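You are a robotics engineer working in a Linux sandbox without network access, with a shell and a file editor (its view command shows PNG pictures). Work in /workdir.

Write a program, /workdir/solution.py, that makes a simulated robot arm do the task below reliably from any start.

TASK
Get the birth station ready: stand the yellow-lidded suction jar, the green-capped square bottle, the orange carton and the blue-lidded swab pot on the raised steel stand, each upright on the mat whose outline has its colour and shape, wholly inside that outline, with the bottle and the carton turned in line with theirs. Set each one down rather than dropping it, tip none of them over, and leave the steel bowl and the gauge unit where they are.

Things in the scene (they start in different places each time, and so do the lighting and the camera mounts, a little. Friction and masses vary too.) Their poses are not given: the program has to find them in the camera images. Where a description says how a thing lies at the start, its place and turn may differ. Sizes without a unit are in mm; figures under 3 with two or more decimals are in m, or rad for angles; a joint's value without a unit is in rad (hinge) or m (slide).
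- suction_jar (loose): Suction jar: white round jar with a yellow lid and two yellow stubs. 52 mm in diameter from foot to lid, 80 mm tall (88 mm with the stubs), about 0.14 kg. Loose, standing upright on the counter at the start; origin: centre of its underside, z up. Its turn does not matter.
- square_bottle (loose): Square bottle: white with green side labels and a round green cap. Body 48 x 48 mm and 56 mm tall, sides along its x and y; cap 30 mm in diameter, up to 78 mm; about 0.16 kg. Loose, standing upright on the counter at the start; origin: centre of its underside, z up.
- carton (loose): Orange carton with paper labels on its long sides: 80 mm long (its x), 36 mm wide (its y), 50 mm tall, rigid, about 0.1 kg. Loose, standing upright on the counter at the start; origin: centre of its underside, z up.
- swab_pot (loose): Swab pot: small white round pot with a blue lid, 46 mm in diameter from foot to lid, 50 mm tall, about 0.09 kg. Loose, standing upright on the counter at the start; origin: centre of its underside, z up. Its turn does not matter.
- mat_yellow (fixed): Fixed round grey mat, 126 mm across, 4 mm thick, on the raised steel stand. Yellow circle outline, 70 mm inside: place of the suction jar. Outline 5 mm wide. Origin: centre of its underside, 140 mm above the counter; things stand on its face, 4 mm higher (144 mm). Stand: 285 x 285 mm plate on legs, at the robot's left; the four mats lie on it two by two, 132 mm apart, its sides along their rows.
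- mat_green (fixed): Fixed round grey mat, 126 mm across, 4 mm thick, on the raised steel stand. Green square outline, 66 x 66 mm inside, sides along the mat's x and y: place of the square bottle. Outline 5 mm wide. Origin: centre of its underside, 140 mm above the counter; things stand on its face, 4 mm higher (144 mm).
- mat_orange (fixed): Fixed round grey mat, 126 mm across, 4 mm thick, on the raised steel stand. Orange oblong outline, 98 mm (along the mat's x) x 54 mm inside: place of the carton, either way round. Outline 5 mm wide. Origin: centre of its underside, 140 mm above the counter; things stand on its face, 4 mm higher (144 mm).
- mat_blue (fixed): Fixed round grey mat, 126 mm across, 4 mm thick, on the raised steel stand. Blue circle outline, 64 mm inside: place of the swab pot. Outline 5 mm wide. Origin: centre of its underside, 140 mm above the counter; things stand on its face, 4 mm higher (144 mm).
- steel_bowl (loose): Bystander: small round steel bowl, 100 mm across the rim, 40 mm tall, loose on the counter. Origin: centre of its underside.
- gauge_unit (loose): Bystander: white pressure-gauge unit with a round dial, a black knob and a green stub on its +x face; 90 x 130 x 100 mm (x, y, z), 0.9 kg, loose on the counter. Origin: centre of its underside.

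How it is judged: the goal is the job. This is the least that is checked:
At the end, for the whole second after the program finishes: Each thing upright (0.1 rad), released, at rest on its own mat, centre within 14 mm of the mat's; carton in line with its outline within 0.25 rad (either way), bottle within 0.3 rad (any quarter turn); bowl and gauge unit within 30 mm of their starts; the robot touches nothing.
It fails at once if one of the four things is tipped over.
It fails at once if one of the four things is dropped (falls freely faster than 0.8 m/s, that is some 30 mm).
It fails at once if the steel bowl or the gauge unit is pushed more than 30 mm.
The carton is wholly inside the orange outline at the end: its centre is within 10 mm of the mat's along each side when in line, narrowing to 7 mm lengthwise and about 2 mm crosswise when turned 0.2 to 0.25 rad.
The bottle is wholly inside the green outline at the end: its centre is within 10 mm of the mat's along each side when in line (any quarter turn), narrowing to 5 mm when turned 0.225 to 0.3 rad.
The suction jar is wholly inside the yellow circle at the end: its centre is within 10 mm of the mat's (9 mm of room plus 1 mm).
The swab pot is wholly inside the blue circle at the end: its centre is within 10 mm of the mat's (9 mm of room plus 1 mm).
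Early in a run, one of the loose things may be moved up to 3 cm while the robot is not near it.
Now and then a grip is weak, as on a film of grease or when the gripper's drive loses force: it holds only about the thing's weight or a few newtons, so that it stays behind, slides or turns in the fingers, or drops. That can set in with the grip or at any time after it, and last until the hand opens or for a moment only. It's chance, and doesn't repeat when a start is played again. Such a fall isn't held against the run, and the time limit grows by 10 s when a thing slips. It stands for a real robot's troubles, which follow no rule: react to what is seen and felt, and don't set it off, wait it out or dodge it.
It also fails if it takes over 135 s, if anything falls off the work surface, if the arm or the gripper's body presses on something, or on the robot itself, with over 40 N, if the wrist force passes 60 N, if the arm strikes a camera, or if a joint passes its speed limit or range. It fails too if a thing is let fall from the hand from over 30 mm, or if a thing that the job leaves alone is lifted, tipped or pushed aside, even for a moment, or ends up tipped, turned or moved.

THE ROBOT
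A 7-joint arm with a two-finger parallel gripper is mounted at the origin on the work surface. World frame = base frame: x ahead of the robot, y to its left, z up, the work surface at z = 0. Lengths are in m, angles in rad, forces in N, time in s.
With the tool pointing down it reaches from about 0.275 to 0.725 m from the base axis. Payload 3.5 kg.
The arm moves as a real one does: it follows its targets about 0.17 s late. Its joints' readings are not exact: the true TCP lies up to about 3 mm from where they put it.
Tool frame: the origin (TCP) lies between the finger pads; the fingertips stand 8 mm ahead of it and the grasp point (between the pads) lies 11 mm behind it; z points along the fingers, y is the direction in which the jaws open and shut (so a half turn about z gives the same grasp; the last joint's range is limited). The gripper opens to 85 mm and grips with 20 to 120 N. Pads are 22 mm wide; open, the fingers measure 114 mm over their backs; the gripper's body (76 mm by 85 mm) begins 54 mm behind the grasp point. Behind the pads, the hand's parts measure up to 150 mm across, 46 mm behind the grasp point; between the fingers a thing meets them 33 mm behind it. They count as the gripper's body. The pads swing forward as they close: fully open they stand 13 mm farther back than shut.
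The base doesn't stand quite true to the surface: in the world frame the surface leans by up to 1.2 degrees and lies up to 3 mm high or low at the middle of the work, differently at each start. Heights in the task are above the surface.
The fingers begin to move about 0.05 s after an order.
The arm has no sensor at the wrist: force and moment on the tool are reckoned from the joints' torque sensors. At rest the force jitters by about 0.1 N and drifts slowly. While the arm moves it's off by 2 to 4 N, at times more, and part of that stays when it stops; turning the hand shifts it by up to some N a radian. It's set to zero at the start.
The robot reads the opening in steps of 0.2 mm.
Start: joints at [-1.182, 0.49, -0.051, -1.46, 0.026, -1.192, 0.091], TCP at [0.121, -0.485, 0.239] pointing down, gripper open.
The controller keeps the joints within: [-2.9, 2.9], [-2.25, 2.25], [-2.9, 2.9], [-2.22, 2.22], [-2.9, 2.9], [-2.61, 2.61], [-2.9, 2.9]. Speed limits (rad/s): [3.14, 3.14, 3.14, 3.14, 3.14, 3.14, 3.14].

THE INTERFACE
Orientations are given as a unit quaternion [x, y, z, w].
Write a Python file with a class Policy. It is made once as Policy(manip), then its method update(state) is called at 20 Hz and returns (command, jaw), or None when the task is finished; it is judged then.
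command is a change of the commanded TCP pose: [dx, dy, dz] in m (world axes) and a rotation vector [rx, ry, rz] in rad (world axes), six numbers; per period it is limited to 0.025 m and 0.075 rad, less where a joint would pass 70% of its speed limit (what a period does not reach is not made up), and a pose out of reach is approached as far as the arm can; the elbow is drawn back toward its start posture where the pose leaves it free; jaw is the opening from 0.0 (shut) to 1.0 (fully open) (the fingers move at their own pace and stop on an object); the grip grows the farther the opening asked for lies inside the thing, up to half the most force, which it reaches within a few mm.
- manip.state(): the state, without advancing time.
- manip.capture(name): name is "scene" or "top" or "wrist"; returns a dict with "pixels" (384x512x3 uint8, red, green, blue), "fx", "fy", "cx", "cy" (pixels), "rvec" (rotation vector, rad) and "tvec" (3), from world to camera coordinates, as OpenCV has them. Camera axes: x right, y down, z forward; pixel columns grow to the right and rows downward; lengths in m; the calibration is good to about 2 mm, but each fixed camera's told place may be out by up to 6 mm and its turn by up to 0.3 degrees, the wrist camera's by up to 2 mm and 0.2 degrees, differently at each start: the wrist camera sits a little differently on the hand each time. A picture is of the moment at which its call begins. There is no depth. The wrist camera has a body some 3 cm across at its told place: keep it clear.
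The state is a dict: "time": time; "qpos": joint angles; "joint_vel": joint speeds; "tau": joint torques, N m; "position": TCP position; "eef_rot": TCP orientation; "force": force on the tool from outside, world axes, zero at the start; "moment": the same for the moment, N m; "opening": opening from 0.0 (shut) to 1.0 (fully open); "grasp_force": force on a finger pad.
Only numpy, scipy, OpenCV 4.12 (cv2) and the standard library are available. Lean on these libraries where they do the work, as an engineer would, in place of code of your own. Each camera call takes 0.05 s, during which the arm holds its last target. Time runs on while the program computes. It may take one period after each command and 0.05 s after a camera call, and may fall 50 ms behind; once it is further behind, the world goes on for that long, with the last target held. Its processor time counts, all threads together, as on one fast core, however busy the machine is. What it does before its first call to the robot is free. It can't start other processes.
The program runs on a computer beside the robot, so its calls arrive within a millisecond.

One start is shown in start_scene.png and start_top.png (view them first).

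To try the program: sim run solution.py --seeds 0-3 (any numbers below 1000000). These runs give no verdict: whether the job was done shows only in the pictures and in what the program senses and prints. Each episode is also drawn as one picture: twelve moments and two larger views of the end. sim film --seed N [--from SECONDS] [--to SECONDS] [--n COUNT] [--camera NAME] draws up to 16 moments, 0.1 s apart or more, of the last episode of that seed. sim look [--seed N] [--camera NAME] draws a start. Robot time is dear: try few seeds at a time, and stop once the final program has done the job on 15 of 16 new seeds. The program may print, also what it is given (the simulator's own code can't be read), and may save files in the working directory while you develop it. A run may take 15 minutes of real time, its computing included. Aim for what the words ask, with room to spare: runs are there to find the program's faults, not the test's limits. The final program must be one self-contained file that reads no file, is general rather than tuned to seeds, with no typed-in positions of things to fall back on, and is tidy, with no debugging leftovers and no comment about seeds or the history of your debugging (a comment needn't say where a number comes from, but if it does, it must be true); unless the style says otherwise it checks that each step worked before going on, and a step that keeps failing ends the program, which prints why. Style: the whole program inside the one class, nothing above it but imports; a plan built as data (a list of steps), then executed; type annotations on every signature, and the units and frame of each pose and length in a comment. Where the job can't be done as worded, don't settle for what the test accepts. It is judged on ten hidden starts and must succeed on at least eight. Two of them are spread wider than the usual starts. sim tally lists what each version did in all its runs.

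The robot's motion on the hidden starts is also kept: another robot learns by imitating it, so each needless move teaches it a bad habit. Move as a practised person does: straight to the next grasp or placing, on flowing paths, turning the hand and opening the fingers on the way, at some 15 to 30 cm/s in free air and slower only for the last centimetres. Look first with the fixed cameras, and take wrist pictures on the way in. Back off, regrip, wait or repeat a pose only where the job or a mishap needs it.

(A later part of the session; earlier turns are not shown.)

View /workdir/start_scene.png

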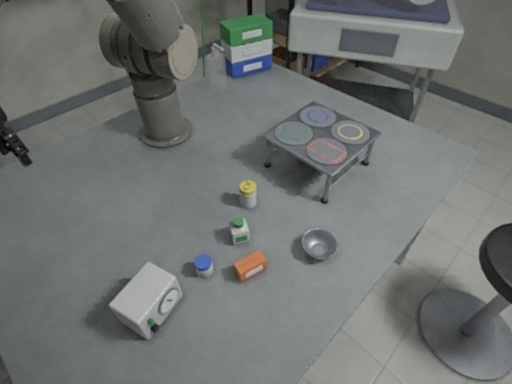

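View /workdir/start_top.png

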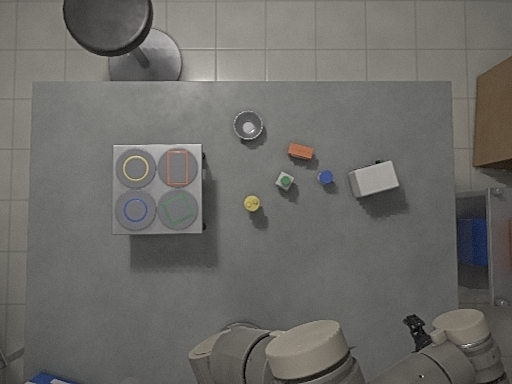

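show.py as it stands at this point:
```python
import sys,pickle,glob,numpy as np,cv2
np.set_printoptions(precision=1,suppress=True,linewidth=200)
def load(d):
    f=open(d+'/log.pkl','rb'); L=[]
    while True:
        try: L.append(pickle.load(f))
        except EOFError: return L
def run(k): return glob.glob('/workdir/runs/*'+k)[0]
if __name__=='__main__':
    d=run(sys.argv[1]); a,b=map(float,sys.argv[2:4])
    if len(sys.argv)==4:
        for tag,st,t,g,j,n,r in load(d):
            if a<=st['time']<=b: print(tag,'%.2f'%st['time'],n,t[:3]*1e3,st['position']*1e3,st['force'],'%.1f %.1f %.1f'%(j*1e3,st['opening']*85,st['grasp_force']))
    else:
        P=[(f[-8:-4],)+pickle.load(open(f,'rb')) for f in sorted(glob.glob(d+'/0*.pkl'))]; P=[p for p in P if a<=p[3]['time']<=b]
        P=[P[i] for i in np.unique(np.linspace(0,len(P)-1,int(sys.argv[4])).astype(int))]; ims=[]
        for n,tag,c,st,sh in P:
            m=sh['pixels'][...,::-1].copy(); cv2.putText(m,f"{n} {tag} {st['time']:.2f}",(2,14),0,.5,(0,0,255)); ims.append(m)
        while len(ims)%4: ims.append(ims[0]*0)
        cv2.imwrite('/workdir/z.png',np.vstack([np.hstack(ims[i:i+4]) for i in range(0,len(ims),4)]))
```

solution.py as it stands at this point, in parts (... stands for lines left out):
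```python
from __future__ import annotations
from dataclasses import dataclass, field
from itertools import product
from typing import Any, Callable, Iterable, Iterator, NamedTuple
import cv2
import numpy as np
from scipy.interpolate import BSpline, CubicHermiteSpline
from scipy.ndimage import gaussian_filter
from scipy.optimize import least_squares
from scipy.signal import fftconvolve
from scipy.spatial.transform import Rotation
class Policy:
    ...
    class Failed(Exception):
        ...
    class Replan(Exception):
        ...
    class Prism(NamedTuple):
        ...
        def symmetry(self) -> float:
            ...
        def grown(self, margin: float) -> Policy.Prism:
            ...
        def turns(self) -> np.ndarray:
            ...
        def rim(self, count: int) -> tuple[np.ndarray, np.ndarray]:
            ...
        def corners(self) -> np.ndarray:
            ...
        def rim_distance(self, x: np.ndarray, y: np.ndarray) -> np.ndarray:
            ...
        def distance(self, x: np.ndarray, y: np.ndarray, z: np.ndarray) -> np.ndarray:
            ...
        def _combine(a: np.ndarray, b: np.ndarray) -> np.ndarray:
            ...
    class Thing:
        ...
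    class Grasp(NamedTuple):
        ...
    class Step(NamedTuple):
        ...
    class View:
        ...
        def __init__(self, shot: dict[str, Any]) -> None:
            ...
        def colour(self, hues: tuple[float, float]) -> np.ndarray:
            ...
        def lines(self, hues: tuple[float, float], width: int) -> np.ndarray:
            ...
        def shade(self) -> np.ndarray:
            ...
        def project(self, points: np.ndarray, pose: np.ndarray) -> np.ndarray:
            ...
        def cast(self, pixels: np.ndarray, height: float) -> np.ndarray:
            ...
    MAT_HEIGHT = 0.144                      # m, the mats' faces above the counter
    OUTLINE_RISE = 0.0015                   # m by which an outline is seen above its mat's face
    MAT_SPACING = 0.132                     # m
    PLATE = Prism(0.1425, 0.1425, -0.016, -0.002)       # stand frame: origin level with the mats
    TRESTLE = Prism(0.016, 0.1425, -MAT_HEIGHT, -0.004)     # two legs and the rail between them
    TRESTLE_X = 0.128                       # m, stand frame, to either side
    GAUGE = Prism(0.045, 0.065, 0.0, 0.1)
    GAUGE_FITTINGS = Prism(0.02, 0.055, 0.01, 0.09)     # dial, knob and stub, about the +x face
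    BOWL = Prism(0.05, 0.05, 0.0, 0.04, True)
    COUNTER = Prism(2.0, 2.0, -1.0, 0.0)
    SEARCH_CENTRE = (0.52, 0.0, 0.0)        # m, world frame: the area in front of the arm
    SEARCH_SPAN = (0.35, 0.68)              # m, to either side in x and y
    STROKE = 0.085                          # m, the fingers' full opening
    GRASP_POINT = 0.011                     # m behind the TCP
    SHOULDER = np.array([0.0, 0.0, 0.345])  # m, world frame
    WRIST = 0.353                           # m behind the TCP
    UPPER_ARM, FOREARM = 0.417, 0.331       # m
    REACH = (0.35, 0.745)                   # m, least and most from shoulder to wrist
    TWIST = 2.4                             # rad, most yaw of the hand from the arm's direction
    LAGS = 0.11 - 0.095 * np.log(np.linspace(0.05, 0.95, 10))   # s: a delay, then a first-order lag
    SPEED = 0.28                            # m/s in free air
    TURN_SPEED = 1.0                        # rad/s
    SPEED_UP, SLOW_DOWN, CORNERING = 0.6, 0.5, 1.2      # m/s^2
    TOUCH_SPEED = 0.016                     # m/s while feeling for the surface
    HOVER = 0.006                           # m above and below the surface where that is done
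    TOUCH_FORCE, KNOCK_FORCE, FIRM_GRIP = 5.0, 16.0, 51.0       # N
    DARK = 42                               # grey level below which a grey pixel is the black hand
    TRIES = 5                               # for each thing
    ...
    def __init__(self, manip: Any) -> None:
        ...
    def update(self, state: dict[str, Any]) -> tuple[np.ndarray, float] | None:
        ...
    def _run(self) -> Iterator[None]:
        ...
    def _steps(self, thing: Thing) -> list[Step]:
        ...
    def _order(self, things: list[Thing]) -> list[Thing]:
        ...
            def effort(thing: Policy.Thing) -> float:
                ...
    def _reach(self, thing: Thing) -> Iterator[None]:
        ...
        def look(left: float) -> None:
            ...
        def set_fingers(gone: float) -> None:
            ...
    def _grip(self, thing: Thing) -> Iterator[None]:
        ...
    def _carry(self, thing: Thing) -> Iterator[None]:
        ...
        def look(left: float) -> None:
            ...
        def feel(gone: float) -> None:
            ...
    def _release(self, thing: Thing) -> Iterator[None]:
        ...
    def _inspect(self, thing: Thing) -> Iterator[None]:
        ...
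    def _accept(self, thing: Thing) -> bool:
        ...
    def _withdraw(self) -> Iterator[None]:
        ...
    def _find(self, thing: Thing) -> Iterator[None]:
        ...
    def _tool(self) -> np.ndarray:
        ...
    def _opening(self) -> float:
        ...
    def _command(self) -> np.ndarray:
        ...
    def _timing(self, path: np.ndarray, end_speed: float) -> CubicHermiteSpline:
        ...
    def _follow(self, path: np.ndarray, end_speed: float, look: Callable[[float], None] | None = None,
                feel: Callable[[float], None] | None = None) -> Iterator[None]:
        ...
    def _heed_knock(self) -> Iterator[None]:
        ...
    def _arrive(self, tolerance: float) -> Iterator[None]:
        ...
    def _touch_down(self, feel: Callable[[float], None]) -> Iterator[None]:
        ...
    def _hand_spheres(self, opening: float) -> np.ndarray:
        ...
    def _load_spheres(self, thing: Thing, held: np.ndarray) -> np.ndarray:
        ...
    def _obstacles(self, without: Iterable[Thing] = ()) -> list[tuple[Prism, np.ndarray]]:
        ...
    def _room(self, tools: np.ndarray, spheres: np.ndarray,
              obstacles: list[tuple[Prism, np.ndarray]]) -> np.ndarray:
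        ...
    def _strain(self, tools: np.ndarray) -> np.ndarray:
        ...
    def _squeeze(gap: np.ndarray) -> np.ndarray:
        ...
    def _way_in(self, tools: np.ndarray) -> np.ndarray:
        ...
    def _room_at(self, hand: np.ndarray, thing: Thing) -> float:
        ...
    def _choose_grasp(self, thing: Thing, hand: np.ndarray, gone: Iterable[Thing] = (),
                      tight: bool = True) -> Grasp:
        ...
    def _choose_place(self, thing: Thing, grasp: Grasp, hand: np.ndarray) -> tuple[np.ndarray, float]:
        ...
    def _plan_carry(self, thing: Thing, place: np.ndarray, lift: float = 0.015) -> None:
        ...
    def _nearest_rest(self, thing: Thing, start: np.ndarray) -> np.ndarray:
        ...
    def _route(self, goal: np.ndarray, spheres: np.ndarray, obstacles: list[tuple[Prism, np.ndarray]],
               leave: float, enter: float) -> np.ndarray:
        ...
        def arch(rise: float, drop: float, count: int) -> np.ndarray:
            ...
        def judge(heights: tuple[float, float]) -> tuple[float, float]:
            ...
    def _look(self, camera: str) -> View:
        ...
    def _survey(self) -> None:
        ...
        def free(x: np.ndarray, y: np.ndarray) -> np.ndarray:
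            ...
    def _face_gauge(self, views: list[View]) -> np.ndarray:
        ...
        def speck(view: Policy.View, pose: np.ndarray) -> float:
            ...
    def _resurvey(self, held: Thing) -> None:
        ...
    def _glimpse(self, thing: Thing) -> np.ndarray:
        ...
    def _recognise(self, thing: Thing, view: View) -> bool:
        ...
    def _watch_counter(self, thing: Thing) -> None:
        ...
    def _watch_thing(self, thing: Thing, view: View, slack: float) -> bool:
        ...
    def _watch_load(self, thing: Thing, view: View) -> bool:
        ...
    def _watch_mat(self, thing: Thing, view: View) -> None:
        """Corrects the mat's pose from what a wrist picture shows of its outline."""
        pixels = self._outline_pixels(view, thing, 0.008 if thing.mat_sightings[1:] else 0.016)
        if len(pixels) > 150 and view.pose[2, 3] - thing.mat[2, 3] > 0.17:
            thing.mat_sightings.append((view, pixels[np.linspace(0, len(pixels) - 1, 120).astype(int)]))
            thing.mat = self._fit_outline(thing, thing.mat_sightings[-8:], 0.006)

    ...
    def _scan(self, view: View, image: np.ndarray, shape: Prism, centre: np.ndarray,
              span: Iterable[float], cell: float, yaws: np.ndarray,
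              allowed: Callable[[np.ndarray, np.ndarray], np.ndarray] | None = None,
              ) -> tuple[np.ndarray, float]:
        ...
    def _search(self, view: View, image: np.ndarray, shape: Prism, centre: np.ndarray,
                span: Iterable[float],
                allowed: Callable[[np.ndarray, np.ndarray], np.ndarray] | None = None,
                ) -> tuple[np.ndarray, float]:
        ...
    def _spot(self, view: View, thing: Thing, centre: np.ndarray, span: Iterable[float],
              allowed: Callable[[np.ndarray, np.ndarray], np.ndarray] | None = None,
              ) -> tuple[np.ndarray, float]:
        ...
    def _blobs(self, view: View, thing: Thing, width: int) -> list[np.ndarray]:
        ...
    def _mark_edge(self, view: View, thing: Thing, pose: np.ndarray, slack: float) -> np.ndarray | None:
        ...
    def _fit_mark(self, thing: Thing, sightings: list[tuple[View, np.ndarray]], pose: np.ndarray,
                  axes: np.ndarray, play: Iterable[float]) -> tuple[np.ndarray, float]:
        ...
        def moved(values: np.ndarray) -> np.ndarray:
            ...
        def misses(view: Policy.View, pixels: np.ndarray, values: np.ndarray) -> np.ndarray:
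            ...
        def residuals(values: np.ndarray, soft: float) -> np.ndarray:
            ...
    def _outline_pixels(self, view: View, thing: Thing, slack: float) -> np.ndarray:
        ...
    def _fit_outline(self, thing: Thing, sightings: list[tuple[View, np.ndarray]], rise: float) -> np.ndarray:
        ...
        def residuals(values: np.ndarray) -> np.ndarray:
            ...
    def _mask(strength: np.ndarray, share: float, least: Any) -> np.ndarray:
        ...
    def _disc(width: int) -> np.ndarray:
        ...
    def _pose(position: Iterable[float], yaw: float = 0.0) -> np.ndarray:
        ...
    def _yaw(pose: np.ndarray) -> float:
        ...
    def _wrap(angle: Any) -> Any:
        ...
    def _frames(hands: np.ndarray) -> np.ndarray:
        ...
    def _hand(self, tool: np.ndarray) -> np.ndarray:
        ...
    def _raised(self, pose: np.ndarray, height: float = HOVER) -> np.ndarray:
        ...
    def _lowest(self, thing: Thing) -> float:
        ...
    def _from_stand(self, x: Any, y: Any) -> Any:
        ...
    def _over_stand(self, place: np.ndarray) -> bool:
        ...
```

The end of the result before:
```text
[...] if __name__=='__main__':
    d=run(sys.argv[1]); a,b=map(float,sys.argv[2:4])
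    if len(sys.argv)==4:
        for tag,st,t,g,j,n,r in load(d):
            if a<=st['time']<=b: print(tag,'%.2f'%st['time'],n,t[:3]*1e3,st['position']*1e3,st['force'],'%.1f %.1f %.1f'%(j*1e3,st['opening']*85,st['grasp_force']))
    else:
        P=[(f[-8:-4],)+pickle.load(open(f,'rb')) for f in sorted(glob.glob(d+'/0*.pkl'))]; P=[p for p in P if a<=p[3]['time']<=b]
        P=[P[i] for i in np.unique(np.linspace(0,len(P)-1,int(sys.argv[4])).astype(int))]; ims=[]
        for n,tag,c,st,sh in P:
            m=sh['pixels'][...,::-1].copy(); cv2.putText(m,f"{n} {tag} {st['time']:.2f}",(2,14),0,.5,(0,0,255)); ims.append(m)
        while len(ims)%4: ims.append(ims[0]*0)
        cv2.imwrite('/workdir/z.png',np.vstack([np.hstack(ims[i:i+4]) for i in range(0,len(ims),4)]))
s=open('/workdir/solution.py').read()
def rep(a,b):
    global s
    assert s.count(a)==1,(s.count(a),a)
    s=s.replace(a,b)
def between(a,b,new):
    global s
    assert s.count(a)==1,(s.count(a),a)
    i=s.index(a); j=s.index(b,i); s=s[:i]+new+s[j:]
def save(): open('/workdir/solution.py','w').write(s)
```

```bash
cd /workdir && python3 - <<'E'
exec(open('/workdir/ed.py').read())
rep('''        pixels = self._outline_pixels(view, thing, 0.008 if thing.mat_sightings[1:] else 0.016)
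        if len(pixels) > 150 and view.pose[2, 3] - thing.mat[2, 3] > 0.17:
''','''        if view.pose[2, 3] - thing.mat[2, 3] < 0.15:       # m: from lower down it is seen too flat
            return
        pixels = self._outline_pixels(view, thing, 0.008 if thing.mat_sightings[1:] else 0.016)
        if len(pixels) > 150:
''')
s=s.replace("thing.mat[2, 3] < 0.15:","thing.mat[2, 3] < 0.17:")
save()
E
du -sh runs; ls runs; python3 show.py 459337621 19 23 8; sim tally
```

View /workdir/z.png

```text
1.2G	runs
1799217644167740559
1799217644266519429
1799218041582243856
1799218041589017195
1799218041615496884
1799218041631984043
1799218457921440708
1799218458071798772
1799218458080985741
1799218458100114789
1799218662562296243
1799218662606245624
1799218662618049887
1799218662638407348
1799218759199080233
1799218946724703292
1799219021459337621
1799219119188710079
1799219220064556646
version 1, probe.py: 12 runs, on seeds 0-11; peak wrist force 0 N, highest fall 0 mm, largest shift of a thing to be left alone 0 mm
version 2, probe2.py: 1 runs, on seeds 0; peak wrist force 61 N, highest fall 0 mm, largest shift of a thing to be left alone 0 mm
version 3, probe2.py: 1 runs, on seeds 0; peak wrist force 45 N, highest fall 0 mm, largest shift of a thing to be left alone 0 mm
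version 4, probe2.py: 1 runs, on seeds 0; peak wrist force 47 N, highest fall 0 mm, largest shift of a thing to be left alone 0 mm
version 5, dev.py: 2 runs, on seeds 0-1; peak wrist force 17 N, highest fall 0 mm, largest shift of a thing to be left alone 0 mm
version 6, dev.py: 4 runs, on seeds 6-9; peak wrist force 62 N, highest fall 1 mm, largest shift of a thing to be left alone 0 mm
version 7, dev.py: 4 runs, on seeds 7-10; peak wrist force 24 N, highest fall 2 mm, largest shift of a thing to be left alone 0 mm
version 8, dev.py: 5 runs, on seeds 1-5; peak wrist force 18 N, highest fall 0 mm, largest shift of a thing to be left alone 0 mm
version 9, dev.py: 4 runs, on seeds 131,139,195,213; peak wrist force 21 N, highest fall 0 mm, largest shift of a thing to be left alone 0 mm
The program as it stands hasn't run.
```

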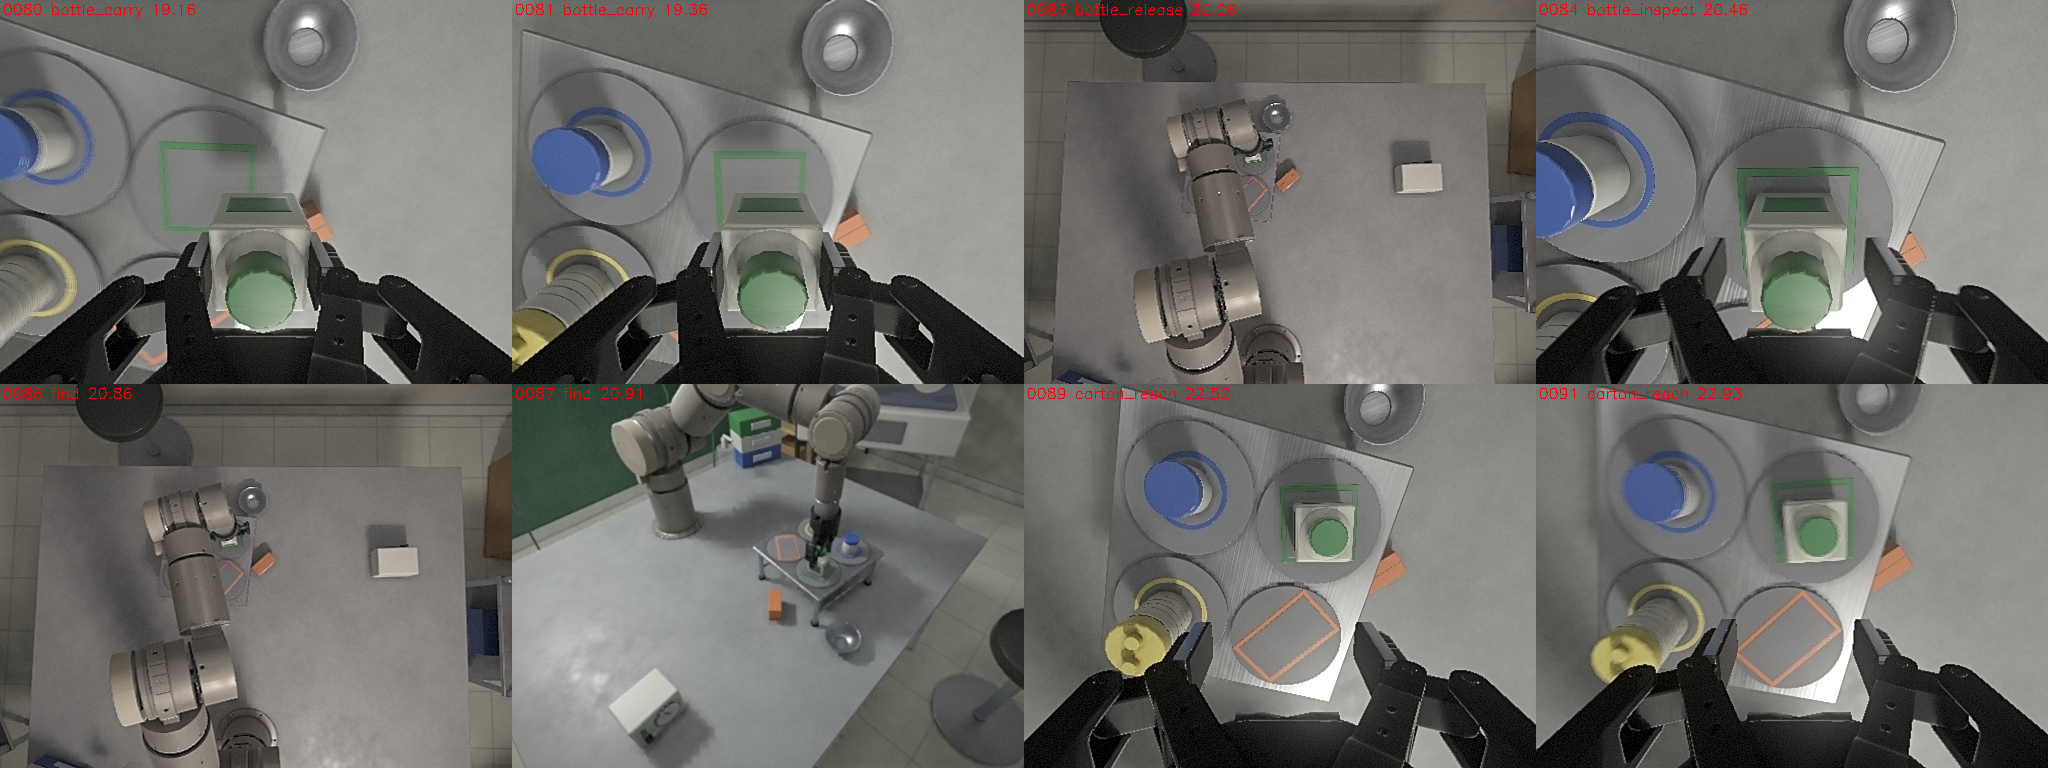

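```bash
cd /workdir && cat replay.py; cat > t8.py <<'E'
import sys,pickle,glob,numpy as np,cv2
from solution import Policy
from show import run
np.set_printoptions(precision=3,suppress=True,linewidth=200)
d=run('459337621')
tag,c,st,sh=pickle.load(open(d+'/0084.pkl','rb'))
p=Policy(None); v=p.View(sh); t=p.things[1]
for b in p._blobs(v,t,13): print(b.mean(0),cv2.contourArea(b))
b=max(p._blobs(v,t,13),key=cv2.contourArea)
x=v.cast(b.mean(0)[None],st['position'][2]+0.011-0.048+0.071)[0]
pose=p._pose((x[0],x[1],x[2]-0.071),0); t.mat=pose.copy()
e=p._mark_edge(v,t,pose,0.02)
P,s=p._fit_mark(t,[(v,e)],pose,np.eye(3),(0.03,0.03,0.002,0,0,0)); print(pose[:3,3],P[:3,3],s)
m=cv2.resize(sh['pixels'][...,::-1],None,fx=4,fy=4,interpolation=cv2.INTER_NEAREST)
for q in e: cv2.circle(m,(int(q[0]*4+2),int(q[1]*4+2)),2,(0,0,255),-1)
h=cv2.convexHull((v.project(t.mark.corners(),P)*4+2).astype(np.int32)); cv2.polylines(m,[h],True,(255,0,0),1)
cv2.imwrite('z.png',m[700:1450,700:1400])
E
python3 t8.py
```

View /workdir/z.png

```text
from show import *
from solution import Policy
import cProfile,pstats,time
d=run(sys.argv[1]); P=[pickle.load(open(f,'rb')) for f in sorted(glob.glob(d+'/0*.pkl'))]; L=load(d)
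class M:
    t=0
    def state(s): return min(L,key=lambda l:abs(l[1]['time']-s.t))[1] if 0 else s.st
    def capture(s,c):
        r=min((p for p in P if p[1]==c),key=lambda p:abs(p[2]['time']-s.st['time'])); return r[3]
m=M(); m.st=L[0][1]; p=Policy(m); T=[]
pr=cProfile.Profile()
for l in L:
    m.st=l[1]; t=time.process_time(); pr.enable(); r=p.update(l[1]); pr.disable(); T.append((time.process_time()-t,l[0],l[1]['time']))
    if r is None: break
print(len(T),len(L),[(round(a*1e3),b) for a,b,c in T if a>.05])
pstats.Stats(pr).sort_stats('cumtime').print_stats(32)
[252.187 287.951] 2642.0
[257.5 205. ] 644.0
[0.663 0.06  0.146] [0.661 0.057 0.144] 0.5
```

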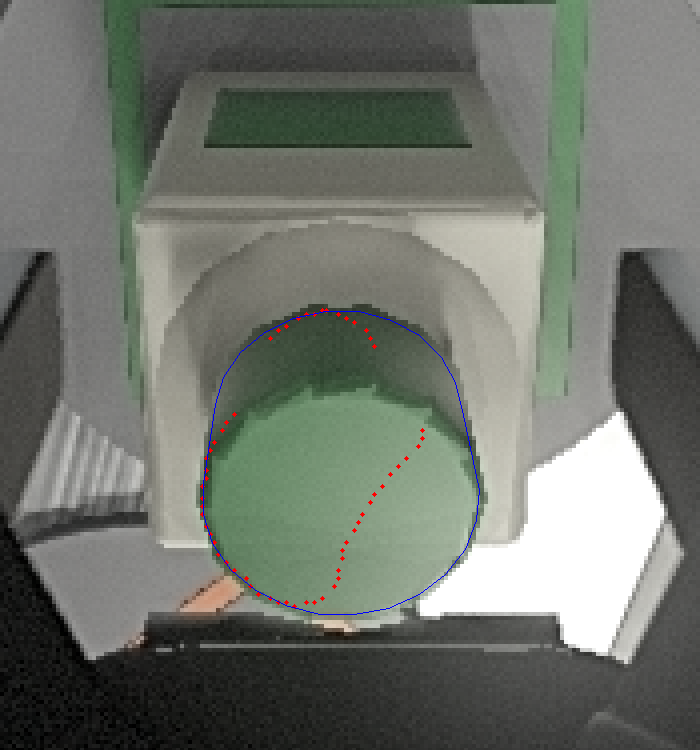

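```bash
cd /workdir && cat >> t8.py <<'E'
np.set_printoptions(precision=0,linewidth=250)
for a in (v.chroma,v.value,v.hue): print(a[255:335:6,222:300:5].round().astype(int))
print(sh['pixels'][300,222:300:5].T, v.rgb[300,222:300:5].T.round())
E
python3 t8.py
```

```text
[252.187 287.951] 2642.0
[257.5 205. ] 644.0
[0.663 0.06  0.146] [0.661 0.057 0.144] 0.5
[[ 8  7  6  6  9 12 14 14 14 13 11  9  7  8  9  9]
 [ 8  7  6 11 15 16 15 16 15 14 13 13 10  7  9  9]
 [ 8  6  9 13 15 16 18 18 18 17 13 12 11  9  8  9]
 [ 8  7 11 15 20 26 31 29 30 29 24 18 13  9  7  9]
 [10  8 15 31 32 32 31 30 29 28 27 27 27 13  7  8]
 [10 14 31 35 33 32 30 28 27 26 25 24 24 24 14  8]
 [ 8 24 35 34 32 31 29 28 26 25 24 22 21 21 23  7]
 [ 7 29 33 32 32 30 29 27 25 24 22 21 20 19 20  9]
 [ 8 29 32 31 30 29 28 25 24 22 21 20 19 18 18  8]
 [ 8 20 31 30 28 27 26 23 22 21 20 19 18 17 15  5]
 [ 2  6 26 29 27 26 24 22 21 20 19 18 16 14  6  8]
 [ 6 46 64 25 27 25 24 22 20 19 18 16 10  8  8  8]
 [42 50 17  1  8 17 22 22 20 17 12  6  8  7  7  7]
 [ 1  2  2  3  3  4  5 17 19  4  3  2  2  1  1  0]]
[[116 111 108 104  97  66  71  71  71  73  70 103 120 157 162 163]
 [124 102 100  78  77  78  75  74  75  80  84  90  93 109 160 170]
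 [139  94  95  85  81  75  74  71  74  78  90  99 107 115 164 171]
 [155 102  98  86  81  89 121 108 124 131  91  94 100 122 169 176]
 [158 121  88 113 131 139 141 145 146 148 151 154 120  98 148 182]
 [165  84  92 138 138 140 141 146 148 151 154 157 161 146  79 190]
 [172  80 137 137 140 141 146 148 151 153 156 160 163 165 117 194]
 [172  94 132 138 138 143 147 148 153 156 161 163 165 168 171 198]
 [172 117 132 135 140 143 147 150 153 158 163 167 172 174 171 200]
 [179 119 130 134 137 139 143 146 151 155 159 166 170 175 144 199]
 [139 144 115 127 132 135 137 142 145 153 156 162 166 158 255 260]
 [143 152 196 110 135 138 140 145 150 153 160 165 178 260 260 260]
 [178 181 143 138 158 137 135 142 148 156 172 106 259 240 241 243]
 [ 32  33  32  37  39  46  57  50  92  51  58  71  68  72  76  78]]
[[ 51  55  55  60  91 104 114 116 114 114 104  88  56  48  44  46]
 [ 50  53  66 103 115 115 119 122 120 117 111 106  96  55  45  46]
 [ 48  63  94 111 117 119 123 124 124 122 115 108 101  79  51  46]
 [ 49  67 104 116 124 125 125 125 125 125 123 119 109  90  52  45]
 [ 45  82 120 126 125 124 125 124 123 123 123 124 125 113  68  48]
 [ 46 105 126 126 125 125 124 122 123 122 122 123 122 124 106  48]
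 [ 51 119 127 125 124 124 124 123 123 121 121 120 120 120 122  61]
 [ 65 124 125 125 125 124 124 123 121 122 120 119 119 117 122  91]
 [ 66 124 125 125 124 123 124 122 121 120 119 119 119 117 120  83]
 [ 50 114 125 125 123 123 123 121 121 120 119 118 117 117 110  51]
 [269 135 119 124 124 123 122 121 120 120 118 117 116 119 237 247]
 [  4  18  23 102 124 123 122 121 120 118 117 117 119 246 247 247]
 [ 18  19  18 133 129 123 112  96 106 117 117 122 247 246 247 246]
 [ 97  89  95  89  94  98  68  32  25  82  98 104  96 125 137 168]]
[[172  69  98 105 113 115 119 123 131 135 140 146 150 157 161 200]
 [174 101 131 138 145 145 148 149 156 159 162 167 170 175 180 206]
 [161  69  98 105 113 114 118 120 128 132 136 142 146 152 157 190]] [[172.  72.  99. 104. 111. 113. 119. 123. 129. 134. 140. 145. 150. 154. 158. 186.]
 [174. 103. 132. 136. 142. 143. 147. 149. 154. 157. 161. 165. 169. 172. 177. 191.]
 [166.  74. 102. 107. 113. 116. 121. 124. 130. 134. 139. 145. 150. 153. 158. 181.]]
```

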